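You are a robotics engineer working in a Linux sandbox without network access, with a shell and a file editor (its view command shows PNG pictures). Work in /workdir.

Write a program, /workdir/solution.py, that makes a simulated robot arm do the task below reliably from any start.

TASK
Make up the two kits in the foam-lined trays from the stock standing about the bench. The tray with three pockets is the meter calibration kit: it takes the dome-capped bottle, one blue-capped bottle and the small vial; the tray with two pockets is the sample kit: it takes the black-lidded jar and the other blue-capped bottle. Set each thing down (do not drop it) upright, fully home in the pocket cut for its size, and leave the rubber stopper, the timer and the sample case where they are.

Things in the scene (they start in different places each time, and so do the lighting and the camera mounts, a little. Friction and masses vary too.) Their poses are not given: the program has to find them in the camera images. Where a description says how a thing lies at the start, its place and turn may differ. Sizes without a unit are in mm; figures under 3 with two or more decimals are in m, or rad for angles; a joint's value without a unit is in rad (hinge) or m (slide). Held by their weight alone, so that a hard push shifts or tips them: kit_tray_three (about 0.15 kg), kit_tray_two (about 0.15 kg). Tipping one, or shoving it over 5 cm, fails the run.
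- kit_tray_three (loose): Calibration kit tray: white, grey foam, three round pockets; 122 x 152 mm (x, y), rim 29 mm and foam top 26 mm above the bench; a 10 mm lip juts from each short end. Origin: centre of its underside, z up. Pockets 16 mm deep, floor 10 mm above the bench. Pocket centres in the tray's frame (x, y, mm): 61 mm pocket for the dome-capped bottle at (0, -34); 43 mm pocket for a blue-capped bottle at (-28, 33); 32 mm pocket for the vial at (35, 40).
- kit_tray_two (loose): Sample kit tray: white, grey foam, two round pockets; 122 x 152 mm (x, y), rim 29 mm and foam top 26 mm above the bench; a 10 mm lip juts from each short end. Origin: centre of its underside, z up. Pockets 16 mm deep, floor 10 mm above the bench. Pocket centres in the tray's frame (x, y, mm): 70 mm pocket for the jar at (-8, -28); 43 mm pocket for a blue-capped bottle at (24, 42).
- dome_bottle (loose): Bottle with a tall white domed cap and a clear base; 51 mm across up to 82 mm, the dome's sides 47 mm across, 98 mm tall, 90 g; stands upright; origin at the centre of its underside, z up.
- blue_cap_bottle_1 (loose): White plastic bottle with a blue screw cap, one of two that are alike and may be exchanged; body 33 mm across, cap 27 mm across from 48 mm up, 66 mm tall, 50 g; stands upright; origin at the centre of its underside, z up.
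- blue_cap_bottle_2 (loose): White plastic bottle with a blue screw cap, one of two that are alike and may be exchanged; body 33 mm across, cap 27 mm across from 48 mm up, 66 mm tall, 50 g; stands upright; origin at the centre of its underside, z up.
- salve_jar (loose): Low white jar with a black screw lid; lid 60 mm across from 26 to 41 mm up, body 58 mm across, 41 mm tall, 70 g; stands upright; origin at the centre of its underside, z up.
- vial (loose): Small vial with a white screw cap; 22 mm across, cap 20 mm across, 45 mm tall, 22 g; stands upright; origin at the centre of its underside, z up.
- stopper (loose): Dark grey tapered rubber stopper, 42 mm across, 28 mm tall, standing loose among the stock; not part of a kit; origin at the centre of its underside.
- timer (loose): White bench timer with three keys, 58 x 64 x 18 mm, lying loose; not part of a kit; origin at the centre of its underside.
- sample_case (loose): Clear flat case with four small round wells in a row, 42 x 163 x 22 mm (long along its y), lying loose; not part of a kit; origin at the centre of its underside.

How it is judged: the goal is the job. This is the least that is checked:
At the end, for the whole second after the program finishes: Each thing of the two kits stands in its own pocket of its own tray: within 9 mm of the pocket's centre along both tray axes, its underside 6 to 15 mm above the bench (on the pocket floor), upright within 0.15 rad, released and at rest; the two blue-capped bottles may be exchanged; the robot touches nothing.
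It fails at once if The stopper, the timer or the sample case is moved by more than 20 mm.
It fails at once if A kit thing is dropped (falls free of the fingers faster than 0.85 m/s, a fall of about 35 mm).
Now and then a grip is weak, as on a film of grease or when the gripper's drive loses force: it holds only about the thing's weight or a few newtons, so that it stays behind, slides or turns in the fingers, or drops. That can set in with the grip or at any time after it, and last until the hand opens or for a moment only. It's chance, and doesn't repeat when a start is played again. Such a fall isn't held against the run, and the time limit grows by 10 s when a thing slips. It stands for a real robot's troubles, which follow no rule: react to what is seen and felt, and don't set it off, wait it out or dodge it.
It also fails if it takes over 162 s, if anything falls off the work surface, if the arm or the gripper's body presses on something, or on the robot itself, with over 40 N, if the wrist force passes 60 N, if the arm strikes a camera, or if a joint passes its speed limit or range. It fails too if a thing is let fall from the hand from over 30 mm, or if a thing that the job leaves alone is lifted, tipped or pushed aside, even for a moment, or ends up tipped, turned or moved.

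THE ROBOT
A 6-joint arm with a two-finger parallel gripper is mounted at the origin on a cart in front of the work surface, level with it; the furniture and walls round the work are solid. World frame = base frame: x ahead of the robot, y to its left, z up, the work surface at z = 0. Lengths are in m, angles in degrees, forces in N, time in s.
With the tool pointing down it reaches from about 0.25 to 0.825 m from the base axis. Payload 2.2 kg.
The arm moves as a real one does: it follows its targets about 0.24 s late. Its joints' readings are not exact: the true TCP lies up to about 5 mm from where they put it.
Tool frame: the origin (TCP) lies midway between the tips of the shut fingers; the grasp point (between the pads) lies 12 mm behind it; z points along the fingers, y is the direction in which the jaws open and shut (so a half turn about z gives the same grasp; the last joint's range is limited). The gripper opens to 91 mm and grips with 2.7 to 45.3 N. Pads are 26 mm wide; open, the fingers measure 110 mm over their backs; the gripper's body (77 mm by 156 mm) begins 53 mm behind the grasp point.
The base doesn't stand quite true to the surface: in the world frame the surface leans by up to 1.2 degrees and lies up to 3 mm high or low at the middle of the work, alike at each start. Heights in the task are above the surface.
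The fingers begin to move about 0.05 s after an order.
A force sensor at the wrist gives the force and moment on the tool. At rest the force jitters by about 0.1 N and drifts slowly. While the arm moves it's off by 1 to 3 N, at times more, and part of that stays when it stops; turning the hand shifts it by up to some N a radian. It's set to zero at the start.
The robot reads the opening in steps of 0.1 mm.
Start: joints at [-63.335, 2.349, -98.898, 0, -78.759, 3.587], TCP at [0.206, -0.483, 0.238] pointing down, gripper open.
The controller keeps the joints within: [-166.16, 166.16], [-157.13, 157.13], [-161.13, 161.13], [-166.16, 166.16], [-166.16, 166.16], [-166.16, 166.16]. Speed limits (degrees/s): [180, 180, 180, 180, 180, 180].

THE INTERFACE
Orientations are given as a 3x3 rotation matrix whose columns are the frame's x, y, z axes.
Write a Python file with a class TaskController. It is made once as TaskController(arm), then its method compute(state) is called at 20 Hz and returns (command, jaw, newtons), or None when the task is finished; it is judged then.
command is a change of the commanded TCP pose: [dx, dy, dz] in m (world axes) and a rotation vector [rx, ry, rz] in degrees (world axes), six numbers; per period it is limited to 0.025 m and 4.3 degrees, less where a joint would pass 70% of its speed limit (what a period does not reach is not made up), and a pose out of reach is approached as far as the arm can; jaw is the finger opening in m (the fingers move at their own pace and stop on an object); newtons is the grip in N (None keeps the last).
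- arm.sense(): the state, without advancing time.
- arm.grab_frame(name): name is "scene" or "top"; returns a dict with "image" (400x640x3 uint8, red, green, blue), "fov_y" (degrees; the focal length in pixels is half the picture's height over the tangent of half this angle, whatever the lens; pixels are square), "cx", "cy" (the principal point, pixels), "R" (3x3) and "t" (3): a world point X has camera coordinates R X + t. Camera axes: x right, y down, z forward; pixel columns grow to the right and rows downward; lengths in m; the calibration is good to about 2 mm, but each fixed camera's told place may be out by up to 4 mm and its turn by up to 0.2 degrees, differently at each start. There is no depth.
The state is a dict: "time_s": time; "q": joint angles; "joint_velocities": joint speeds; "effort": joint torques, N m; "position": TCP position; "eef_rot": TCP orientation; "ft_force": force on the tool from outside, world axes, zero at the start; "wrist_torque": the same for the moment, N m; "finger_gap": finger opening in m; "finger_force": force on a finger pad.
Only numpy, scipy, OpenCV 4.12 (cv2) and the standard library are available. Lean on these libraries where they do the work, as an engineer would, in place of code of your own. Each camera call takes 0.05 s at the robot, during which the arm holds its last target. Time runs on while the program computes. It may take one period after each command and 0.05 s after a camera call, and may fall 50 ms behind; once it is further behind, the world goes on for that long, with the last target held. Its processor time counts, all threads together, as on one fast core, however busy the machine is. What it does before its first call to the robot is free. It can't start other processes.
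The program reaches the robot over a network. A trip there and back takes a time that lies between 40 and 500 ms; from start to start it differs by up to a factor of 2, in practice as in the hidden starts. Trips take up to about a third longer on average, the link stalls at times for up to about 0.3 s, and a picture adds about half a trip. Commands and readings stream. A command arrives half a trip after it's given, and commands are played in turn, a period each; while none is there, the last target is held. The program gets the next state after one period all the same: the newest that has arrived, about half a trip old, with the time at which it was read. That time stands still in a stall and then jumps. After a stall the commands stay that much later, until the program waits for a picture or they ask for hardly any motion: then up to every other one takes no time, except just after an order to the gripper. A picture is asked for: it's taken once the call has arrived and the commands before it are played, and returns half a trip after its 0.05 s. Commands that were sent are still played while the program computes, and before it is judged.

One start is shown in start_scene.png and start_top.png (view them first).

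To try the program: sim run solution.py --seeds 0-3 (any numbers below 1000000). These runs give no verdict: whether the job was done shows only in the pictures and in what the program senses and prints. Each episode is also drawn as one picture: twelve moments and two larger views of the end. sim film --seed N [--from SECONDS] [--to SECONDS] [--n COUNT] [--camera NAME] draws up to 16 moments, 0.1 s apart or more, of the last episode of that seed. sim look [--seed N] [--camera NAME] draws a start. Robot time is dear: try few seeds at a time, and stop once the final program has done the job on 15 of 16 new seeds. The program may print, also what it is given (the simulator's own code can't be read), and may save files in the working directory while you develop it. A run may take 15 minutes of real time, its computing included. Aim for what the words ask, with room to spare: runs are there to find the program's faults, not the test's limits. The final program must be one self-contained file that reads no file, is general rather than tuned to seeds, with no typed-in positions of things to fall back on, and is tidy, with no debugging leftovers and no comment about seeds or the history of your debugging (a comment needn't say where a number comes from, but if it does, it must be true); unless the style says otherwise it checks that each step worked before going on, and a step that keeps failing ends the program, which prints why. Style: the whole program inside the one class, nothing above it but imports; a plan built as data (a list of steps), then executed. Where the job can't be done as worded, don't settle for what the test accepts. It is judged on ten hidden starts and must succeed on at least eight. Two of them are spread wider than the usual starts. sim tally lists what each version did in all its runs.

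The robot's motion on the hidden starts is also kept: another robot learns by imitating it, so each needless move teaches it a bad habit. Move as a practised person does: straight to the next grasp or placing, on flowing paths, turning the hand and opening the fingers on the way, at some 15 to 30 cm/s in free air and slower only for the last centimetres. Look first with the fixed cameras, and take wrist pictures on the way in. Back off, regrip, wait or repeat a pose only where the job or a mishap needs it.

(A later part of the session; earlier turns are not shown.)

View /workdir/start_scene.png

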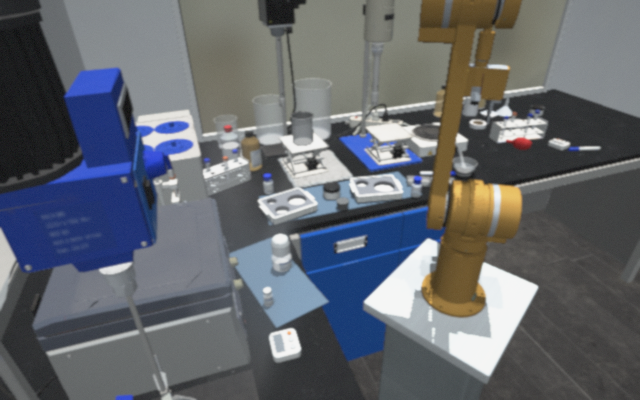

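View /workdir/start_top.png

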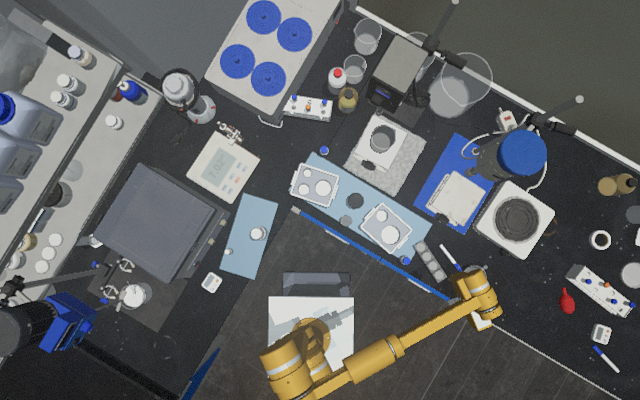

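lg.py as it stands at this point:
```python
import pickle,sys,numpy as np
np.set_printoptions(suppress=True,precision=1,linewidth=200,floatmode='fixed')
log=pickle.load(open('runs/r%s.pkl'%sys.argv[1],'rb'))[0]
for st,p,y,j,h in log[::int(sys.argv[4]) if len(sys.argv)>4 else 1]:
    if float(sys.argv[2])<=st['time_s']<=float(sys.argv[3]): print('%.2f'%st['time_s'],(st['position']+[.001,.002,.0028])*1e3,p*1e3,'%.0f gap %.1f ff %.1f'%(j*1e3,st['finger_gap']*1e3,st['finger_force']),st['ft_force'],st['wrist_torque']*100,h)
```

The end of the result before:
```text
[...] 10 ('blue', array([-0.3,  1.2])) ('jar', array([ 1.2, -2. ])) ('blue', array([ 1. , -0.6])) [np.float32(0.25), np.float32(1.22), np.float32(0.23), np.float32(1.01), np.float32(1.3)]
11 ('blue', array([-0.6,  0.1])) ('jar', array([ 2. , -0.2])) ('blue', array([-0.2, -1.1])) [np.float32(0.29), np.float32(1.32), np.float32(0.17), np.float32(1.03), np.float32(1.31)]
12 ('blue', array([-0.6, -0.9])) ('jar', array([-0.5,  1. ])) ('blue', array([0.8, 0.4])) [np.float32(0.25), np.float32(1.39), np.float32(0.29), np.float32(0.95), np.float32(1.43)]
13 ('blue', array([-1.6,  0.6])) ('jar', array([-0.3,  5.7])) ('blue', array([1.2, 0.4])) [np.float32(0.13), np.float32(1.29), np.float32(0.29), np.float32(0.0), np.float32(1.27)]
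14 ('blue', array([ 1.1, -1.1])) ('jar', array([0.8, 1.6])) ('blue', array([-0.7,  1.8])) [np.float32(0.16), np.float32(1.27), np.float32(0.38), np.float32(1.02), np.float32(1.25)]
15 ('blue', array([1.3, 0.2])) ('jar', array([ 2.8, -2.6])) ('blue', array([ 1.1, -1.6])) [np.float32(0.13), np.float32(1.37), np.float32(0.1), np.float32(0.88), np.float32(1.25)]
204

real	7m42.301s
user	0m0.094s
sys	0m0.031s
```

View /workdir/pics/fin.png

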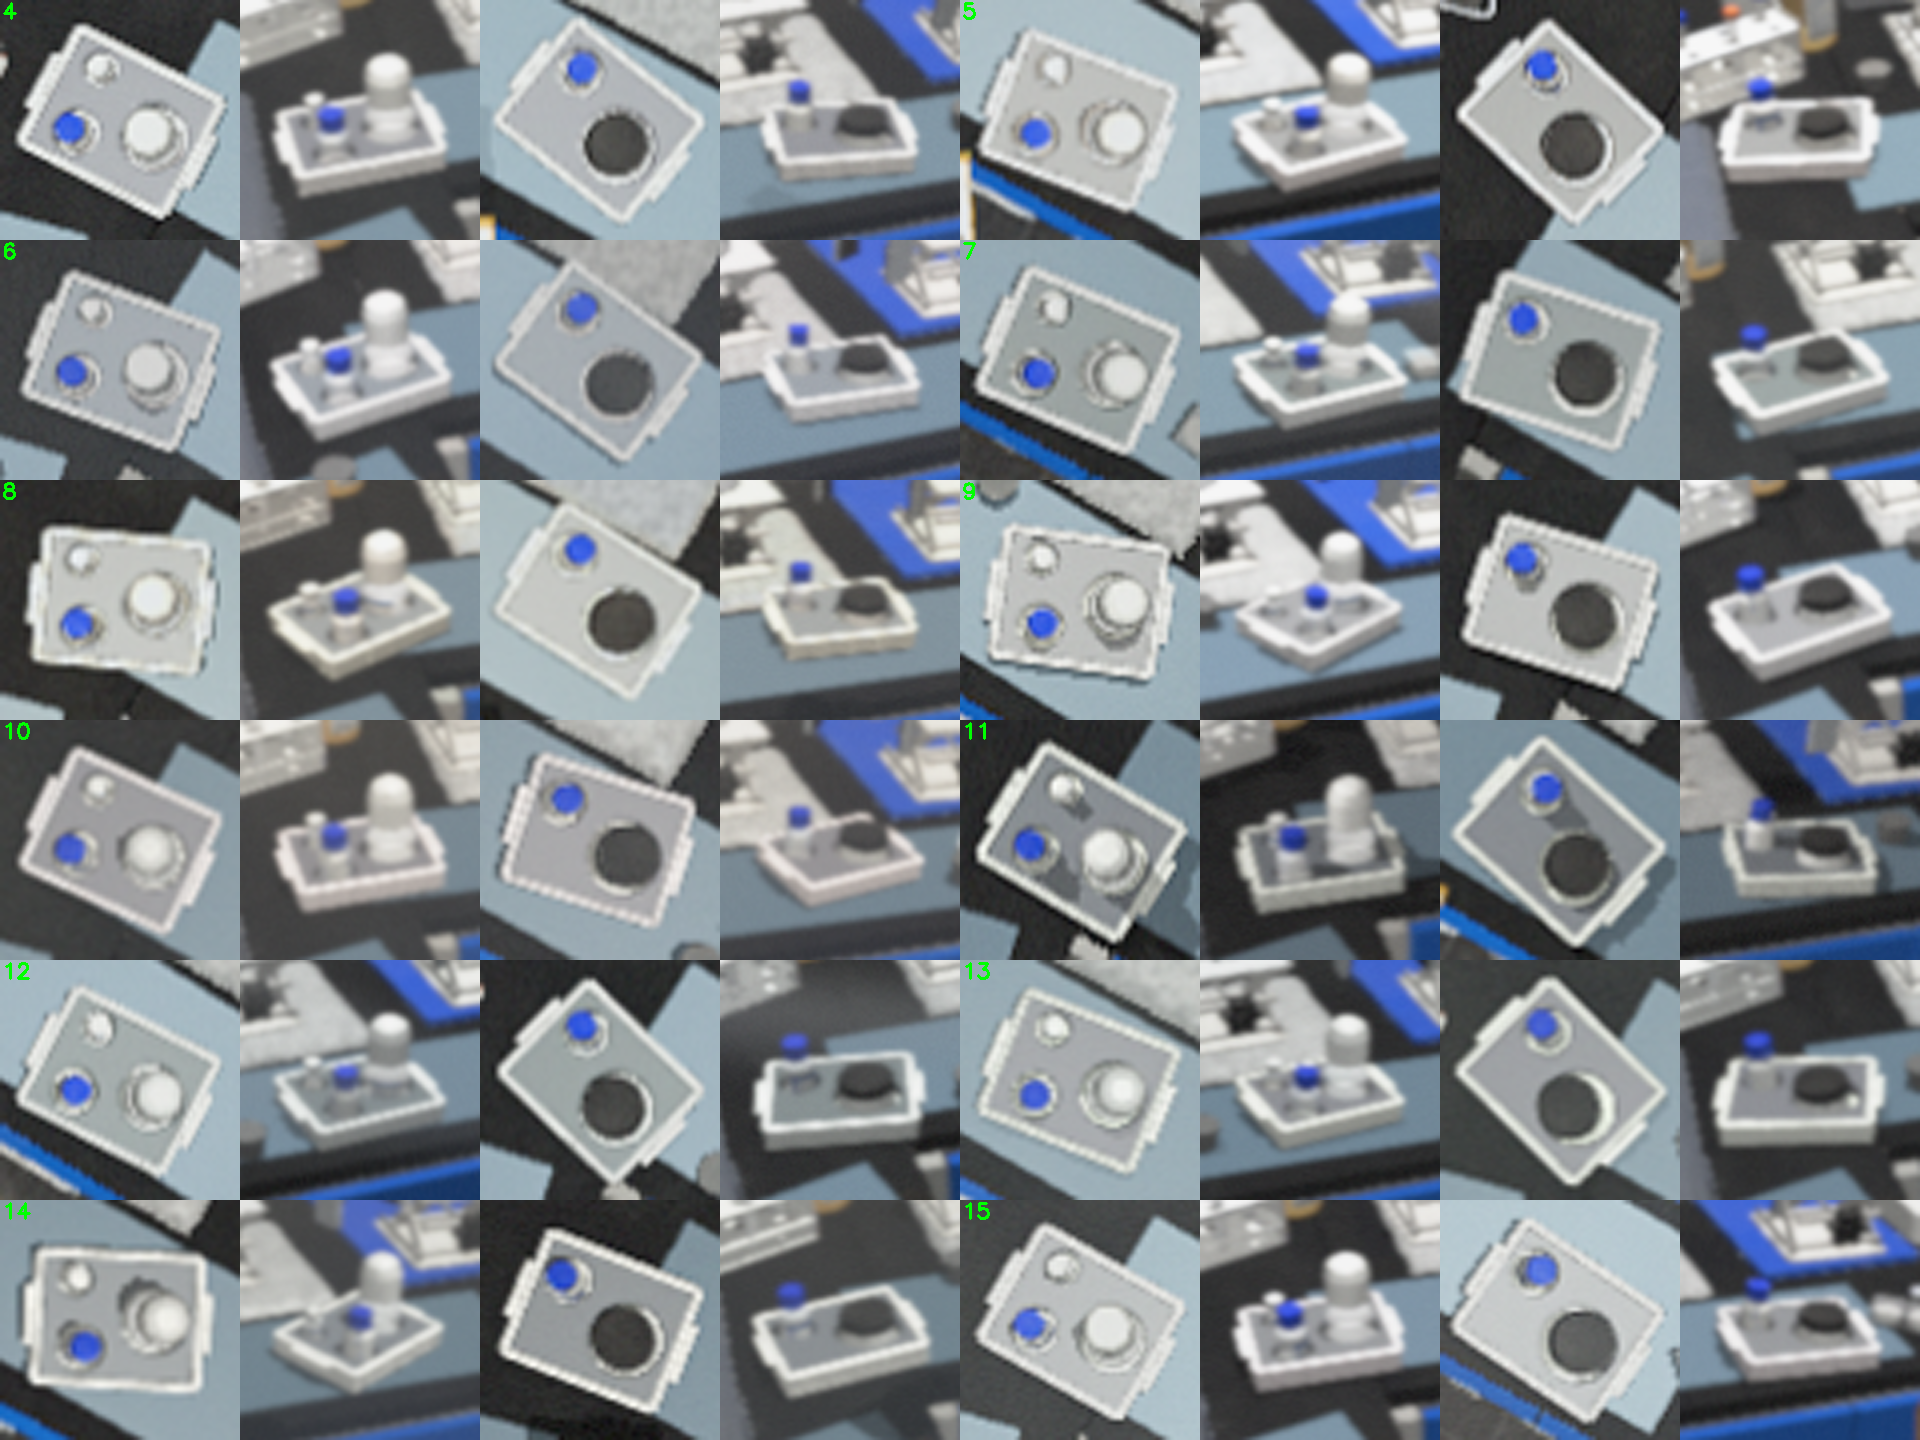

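```bash
cd /workdir; cat > ev.py <<'E'
import pickle,sys,numpy as np
np.set_printoptions(suppress=True,precision=1,linewidth=200,floatmode='fixed')
for s in sys.argv[1:]:
    log=pickle.load(open('runs/r%s.pkl'%s,'rb'))[0]; i=0
    while i<len(log):
        if not log[i][4]: i+=1; continue
        j=i
        while j<len(log) and log[j][4]: j+=1
        seg=log[i:j]; ff=np.array([l[0]['finger_force'] for l in seg]); g=np.array([l[0]['finger_gap'] for l in seg])*1e3
        if ff[2:].min()<8 or np.ptp(g)>.7:
            k=np.argmax((ff<8)|(abs(g-g[0])>.7)); z=lambda l:(l[0]['position']-seg[0][0]['position'])*1e3
            print(s,seg[0][4],'t%.1f onset +%.2f'%(seg[0][0]['time_s'],seg[k][0]['time_s']-seg[0][0]['time_s']),z(seg[k]),'end +%.2f'%(seg[-1][0]['time_s']-seg[0][0]['time_s']),z(seg[-1]))
            print('    ff',ff[max(k-1,0):k+16],'\n    gap',g[max(k-1,0):k+16])
        i=j
E
python3 ev.py $(seq 4 15); python3 lg.py 13 22.9 24.2; grep -A22 "^seed 11: " out.txt | grep -E "grasp|place|creep"; python3 lg.py 11 19.3 21 2;  python3 lg.py 15 7.8 9.6 2
```

```text
5 dome t29.3 onset +0.74 [-5.1  0.3 10.7] end +0.90 [-1.9  0.3 33.8]
    ff [10.0 10.0 10.0 10.0  9.9] 
    gap [44.9 44.4 44.0 43.2 39.2]
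8 blue t10.8 onset +0.50 [-0.1 -0.0 -0.1] end +3.19 [-172.6 -260.5    7.4]
    ff [10.0 10.0 10.0 10.0 10.0 10.0 10.0 10.0 10.0 10.0 10.0 10.0 10.0 10.0 10.0 10.0 10.0] 
    gap [31.6 30.6 30.6 30.6 30.6 30.6 30.6 30.6 30.6 30.6 30.6 30.6 30.6 30.6 30.6 30.6 30.6]
8 jar t29.6 onset +0.21 [ 0.0 -0.0  0.0] end +0.71 [-4.4  0.6 11.0]
    ff [8.4 5.7 5.5 5.5 5.4 5.4 5.4 5.4 5.4 5.4 5.4 5.4] 
    gap [57.4 57.5 57.7 57.7 57.7 57.7 57.7 57.5 57.1 56.2 55.1 53.6]
9 blue t11.2 onset +0.55 [-1.0 -1.2  1.3] end +0.90 [-1.5 -1.5 34.5]
    ff [8.4 8.2 8.4 8.4 8.4 8.4 8.3 8.3 8.4] 
    gap [32.3 30.4 30.3 30.0 29.5 27.4 26.6 26.2 25.3]
9 blue t18.6 onset +0.25 [ 0.1  0.0 -0.1] end +0.94 [-0.5 -1.3 37.1]
    ff [8.1 5.2 5.0 5.0 5.0 5.0 5.0 5.0 5.0 5.1 5.0 4.9 5.0 4.9 5.0 4.7] 
    gap [31.0 31.1 31.2 31.2 31.2 31.2 31.2 31.1 31.0 30.3 30.0 28.6 27.5 26.6 25.8 24.8]
10 jar t29.4 onset +0.54 [-1.7  0.2  3.4] end +0.64 [-3.8  0.4  9.8]
    ff [10.1 10.1 10.0 10.0] 
    gap [57.0 56.2 55.2 54.0]
11 jar t30.4 onset +0.20 [ 0.0 -0.0  0.0] end +0.64 [-4.2  0.5 10.4]
    ff [10.1  5.0  4.7  4.7  4.7  4.7  4.6  4.7  4.7  4.7  4.7] 
    gap [57.3 57.5 57.5 57.5 57.5 57.5 57.5 57.0 56.3 55.2 54.1]
12 jar t22.4 onset +0.56 [-1.1 -1.0  2.3] end +0.72 [-3.6 -3.2 12.2]
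    ff [10.1 10.1 10.1 10.1  8.1] 
    gap [57.0 56.4 55.5 54.5 51.8]
14 blue t22.2 onset +0.20 [ 0.1 -0.0 -0.0] end +0.89 [-3.2  0.0 31.7]
    ff [10.0  5.6  4.3  4.2  4.2  4.2  4.2  4.2  4.1  4.1  4.1  4.1  4.2  4.1  4.1  4.1] 
    gap [31.4 31.4 31.4 31.4 31.4 31.4 31.4 31.4 31.4 31.4 31.2 31.0 29.6 27.4 26.4 25.9]
22.94 [625.5 -76.6  29.2] [624.1 -75.8  60.5] 0 gap 57.8 ff 10.4 [0.1 0.1 8.4] [ 7.9  0.3 -0.4] jar
22.98 [625.5 -76.6  29.2] [624.1 -75.8  68.8] 0 gap 57.8 ff 10.4 [ 0.0 -0.1  8.4] [ 7.6  0.6 -0.7] jar
23.04 [625.5 -76.7  29.2] [624.1 -75.8  75.6] 0 gap 57.8 ff 10.4 [ 0.1 -0.1  8.2] [ 7.5  0.7 -1.3] jar
23.07 [625.5 -76.6  29.2] [623.9 -74.9  80.8] 0 gap 57.8 ff 10.4 [ 0.2 -0.0  8.2] [ 6.9  1.1 -0.2] jar
23.07 [625.5 -76.6  29.2] [622.9 -71.8  84.4] 0 gap 57.8 ff 10.4 [ 0.2 -0.0  8.2] [ 6.9  1.1 -0.2] jar
23.07 [625.5 -76.6  29.2] [621.3 -67.0  87.3] 0 gap 57.8 ff 10.4 [ 0.2 -0.0  8.2] [ 6.9  1.1 -0.2] jar
23.23 [623.9 -76.5  30.3] [619.2 -60.3  90.0] 0 gap 57.8 ff 9.6 [-0.3 -0.2 -1.5] [-2.6 -1.1 -1.4] jar
23.26 [623.0 -76.4  31.6] [616.5 -51.7  92.3] 0 gap 57.8 ff 9.6 [ 0.0  0.0 -1.4] [-1.6  0.2 -0.8] jar
23.34 [621.3 -76.2  37.3] [613.2 -41.4  94.3] 0 gap 57.8 ff 9.6 [ 0.8 -0.3 -1.6] [-1.3 -1.5  0.1] jar
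23.38 [620.4 -76.1  41.0] [609.3 -29.4  95.8] 0 gap 57.8 ff 9.6 [ 0.2  0.0 -1.7] [-0.5 -0.7 -1.2] jar
23.44 [619.5 -76.0  46.1] [605.0 -16.0  96.9] 0 gap 57.8 ff 9.6 [ 0.3 -0.7 -1.3] [-0.3  1.9 -0.0] jar
23.49 [619.5 -76.0  51.0] [600.6  -2.3  97.4] 0 gap 57.8 ff 9.6 [ 0.4  0.0 -1.5] [-0.9  0.3 -1.1] jar
23.53 [620.1 -76.0  55.7] [596.3  11.3  97.3] 0 gap 57.8 ff 9.6 [ 0.2 -0.6 -1.2] [-1.1 -0.8 -0.5] jar
23.57 [620.9 -76.1  60.9] [591.9  25.0  96.7] 0 gap 57.8 ff 9.6 [-0.1 -0.4 -0.9] [-2.3 -0.5 -0.3] jar
23.62 [621.8 -75.7  67.3] [587.9  37.6  95.6] 0 gap 57.8 ff 9.6 [ 0.3 -0.6 -0.9] [-3.3 -3.1  0.9] jar
23.69 [622.4 -74.1  74.9] [584.4  48.5  94.0] 0 gap 57.8 ff 9.6 [ 0.5 -0.7 -0.8] [-5.5 -3.4 -0.1] jar
23.71 [622.4 -73.4  76.5] [584.4  48.5  94.0] 0 gap 57.8 ff 9.6 [ 0.9 -0.8 -0.6] [-5.8 -3.7  0.2] jar
23.71 [622.4 -73.4  76.5] [584.4  48.5  94.0] 0 gap 57.8 ff 9.6 [ 0.9 -0.8 -0.6] [-5.8 -3.7  0.2] jar
23.71 [622.4 -73.4  76.5] [584.4  48.5  94.0] 0 gap 57.8 ff 9.6 [ 0.9 -0.8 -0.6] [-5.8 -3.7  0.2] jar
23.71 [622.4 -73.4  76.5] [584.4  48.5  94.0] 0 gap 57.8 ff 9.6 [ 0.9 -0.8 -0.6] [-5.8 -3.7  0.2] jar
23.94 [619.1 -45.4  96.4] [584.4  48.5  94.0] 0 gap 57.8 ff 9.7 [ 0.1 -1.4 -0.6] [-5.8 -4.1  0.0] jar
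23.98 [616.5 -38.4  97.3] [584.4  48.5  94.0] 0 gap 57.8 ff 9.6 [ 0.1 -0.6 -0.9] [-4.7 -0.8 -0.6] jar
24.02 [612.4 -27.1  98.4] [584.4  48.5  94.0] 0 gap 57.8 ff 9.6 [ 0.8 -0.4 -1.3] [-4.1 -1.5  0.1] jar
24.09 [606.6 -10.8  99.5] [584.4  48.5  94.0] 0 gap 57.8 ff 9.6 [ 0.8  0.1 -1.0] [-0.5 -0.8 -0.2] jar
24.13 [602.9  -0.5 100.0] [584.4  48.5  94.0] 0 gap 57.8 ff 9.6 [ 0.0  0.1 -0.6] [-0.9 -1.1 -0.3] jar
24.18 [599.0   9.6 100.1] [584.4  48.5  94.0] 0 gap 57.8 ff 9.6 [-0.5 -0.2 -0.3] [ 0.5 -1.3  0.3] jar
    4.48 grasp blue [ 0.5838 -0.1401] [ 0.0004 -0.0004  0.0013] 0.031373 10.029621229739405 [-0.1112  0.2578  0.6884]
    6.88 place blue [ 0.482  -0.2146] [ 0.0003 -0.0002  0.0017] [ 0.      0.     -0.0015] 0.031373 [-0.6875  0.4835  5.7926]
    10.28 grasp blue [ 0.6829 -0.0603] [ 0.0004 -0.0004  0.0014] 0.031236 10.019723410433699 [0.5102 0.3129 0.6252]
    13.04 place blue [0.5686 0.1124] [ 0.0004 -0.0003  0.0012] [ 0.      0.     -0.0015] 0.031236 [-0.8174  0.5284  7.163 ]
    16.34 grasp vial [0.3822 0.2919] [ 0.0003 -0.0003  0.0014] 0.020276 10.002589522014063 [ 0.3208 -0.4335  1.3315]
    20.34 creep
    21.24 place vial [0.6264 0.0864] [ 0.0002 -0.0002 -0.0031] [ 0.     0.    -0.004] 0.020824 [-0.4051  0.4353  1.8249]
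    24.53 grasp dome [0.4465 0.1961] [ 0.0004 -0.0005  0.0012] 0.045621 9.955122295560841 [-0.2866 -0.3182  1.1153]
    27.49 place dome [0.5587 0.0405] [ 0.0003 -0.0004  0.0013] [ 0.      0.     -0.0015] 0.045621 [-0.0204  0.0743  4.1117]
    30.39 grasp jar [ 0.5145 -0.0733] [ 0.0003 -0.0003  0.0012] 0.057266 9.925328624822214 [-0.2113 -0.1647  0.7462]
19.33 [626.8  85.2  52.6] [626.4  86.4  38.9] 0 gap 20.3 ff 10.0 [ 0.4  0.3 -0.3] [ 0.3 -0.4 -0.0] vial
19.43 [626.8  85.1  48.5] [626.4  86.4  38.4] 0 gap 20.3 ff 10.0 [ 0.6  0.4 -0.3] [-0.0 -1.3 -0.1] vial
19.54 [626.6  85.5  44.6] [626.4  86.4  38.4] 0 gap 20.3 ff 10.0 [ 0.1  0.1 -0.1] [ 0.1 -0.7 -0.1] vial
19.63 [626.5  85.5  42.4] [626.4  86.4  38.4] 0 gap 20.3 ff 10.0 [ 0.6  0.1 -0.2] [-0.0 -1.0 -0.6] vial
19.73 [626.5  85.5  40.7] [626.4  86.4  38.4] 0 gap 20.3 ff 10.0 [ 0.4 -0.2  0.2] [ 2.0 -0.6 -0.2] vial
19.84 [626.7  85.6  40.2] [626.4  86.4  38.4] 0 gap 20.4 ff 10.0 [ 0.1 -0.2  1.2] [-0.6  1.4 -0.3] vial
19.94 [626.8  85.6  39.9] [626.4  86.4  38.4] 0 gap 20.4 ff 10.0 [ 0.5 -0.2  1.1] [-0.5  1.5 -0.5] vial
20.03 [626.8  85.6  39.8] [626.4  86.4  38.4] 0 gap 20.4 ff 10.0 [ 0.4 -0.3  1.1] [-0.1  0.9 -0.6] vial
20.12 [626.8  85.6  39.7] [626.4  86.4  38.4] 0 gap 20.4 ff 10.0 [ 0.4 -0.1  1.2] [ 1.3  1.2 -0.2] vial
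20.24 [626.8  85.6  39.6] [626.4  86.4  38.4] 0 gap 20.5 ff 10.0 [ 0.5 -0.1  1.1] [ 0.3  0.4 -0.4] vial
20.34 [626.6  85.5  39.3] [626.4  86.4  37.7] 0 gap 20.5 ff 10.0 [0.6 0.1 1.0] [ 0.9 -4.6 -0.4] vial
20.43 [626.1  85.7  39.0] [626.4  86.4  35.9] 0 gap 20.5 ff 10.0 [ 0.6 -0.2  1.0] [-0.8 -3.0 -0.9] vial
20.54 [626.1  85.7  38.9] [626.4  86.4  35.9] 0 gap 20.5 ff 10.0 [0.6 0.1 0.9] [ 0.2 -4.1 -0.8] vial
20.64 [626.1  85.7  38.8] [626.4  86.4  35.9] 0 gap 20.5 ff 10.0 [ 0.6 -0.1  1.3] [-0.4 -5.4  0.1] vial
20.74 [626.2  85.7  37.9] [626.4  86.4  35.9] 0 gap 20.7 ff 10.0 [0.3 0.3 1.0] [ 1.0  1.8 -0.3] vial
20.84 [626.4  85.7  37.2] [626.4  86.4  35.9] 0 gap 20.8 ff 10.0 [0.1 0.4 1.3] [2.1 0.9 0.2] vial
20.94 [626.4  85.7  36.9] [626.4  86.4  35.9] 0 gap 20.8 ff 10.0 [-0.0  0.2  1.3] [0.7 1.7 0.1] vial
7.83 [650.5  86.3  57.5] [646.8  87.0  38.3] 0 gap 20.4 ff 10.0 [ 0.0 -0.2  0.4] [-1.0 -4.1  0.8] vial
7.92 [649.5  86.3  51.9] [646.8  87.0  38.3] 0 gap 20.4 ff 10.0 [ 0.0 -0.2  0.3] [-1.9 -2.4 -0.3] vial
8.03 [648.2  86.2  47.1] [646.8  87.0  38.3] 0 gap 20.4 ff 10.0 [-0.4  0.3  0.1] [-2.3 -2.6  0.3] vial
8.12 [647.6  86.2  44.0] [646.8  87.0  38.3] 0 gap 20.4 ff 10.0 [-0.3  0.3 -0.0] [-1.9 -2.3 -0.0] vial
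8.22 [647.2  86.2  41.5] [646.8  87.0  38.3] 0 gap 20.4 ff 10.0 [-0.2  0.0  0.2] [-1.7 -3.4  0.0] vial
8.32 [647.0  86.2  40.3] [646.8  87.0  38.3] 0 gap 20.4 ff 10.0 [-0.4  0.3  0.1] [-1.4 -1.4  0.0] vial
8.42 [646.9  86.2  39.7] [646.8  87.0  38.3] 0 gap 20.4 ff 10.0 [-0.5 -0.1  0.6] [-0.6 -1.0 -0.5] vial
8.53 [647.0  86.3  39.7] [646.8  87.0  38.3] 0 gap 20.5 ff 10.0 [-0.6 -0.2  1.2] [-1.5  1.7 -0.3] vial
8.63 [647.1  86.3  39.7] [646.8  87.0  37.7] 0 gap 20.5 ff 10.0 [-0.4  0.1  1.3] [-2.1  2.4 -0.0] vial
8.72 [647.1  86.3  39.7] [646.8  87.0  35.8] 0 gap 20.5 ff 10.0 [-0.5  0.1  1.2] [-2.1  2.6  0.1] vial
8.82 [647.1  86.3  39.7] [646.8  87.0  35.8] 0 gap 20.5 ff 10.0 [-0.5 -0.0  1.2] [-1.6  2.1 -0.7] vial
8.93 [647.2  86.3  39.7] [646.8  87.0  35.8] 40 gap 20.5 ff 10.0 [-0.8 -0.1  3.5] [-0.1  5.0  0.3] None
9.03 [647.3  86.3  39.5] [646.8  87.0  35.8] 40 gap 20.5 ff 10.0 [-1.5 -0.4  8.1] [-3.3 24.3  0.8] None
9.13 [647.5  86.3  39.4] [646.8  87.0  35.8] 40 gap 20.5 ff 10.1 [-2.3 -0.4 11.8] [-6.2 39.0  0.8] None
9.22 [647.5  86.4  38.3] [646.8  87.0  36.8] 40 gap 23.6 ff 0.0 [-0.2 -0.1  0.6] [-2.7 -4.2  0.7] None
9.32 [646.1  86.3  36.0] [646.8  87.0  40.9] 40 gap 33.4 ff 0.0 [-0.3 -0.1 -0.3] [-1.0 -0.8 -0.2] None
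9.43 [646.0  86.3  35.6] [646.8  87.0  47.1] 40 gap 39.5 ff 0.0 [-0.6  0.2  0.0] [-2.1 -2.5  0.3] None
9.53 [646.0  86.3  35.6] [646.8  87.0  56.3] 40 gap 40.1 ff 0.0 [-0.5  0.0  0.3] [-1.7 -2.6 -0.5] None
```

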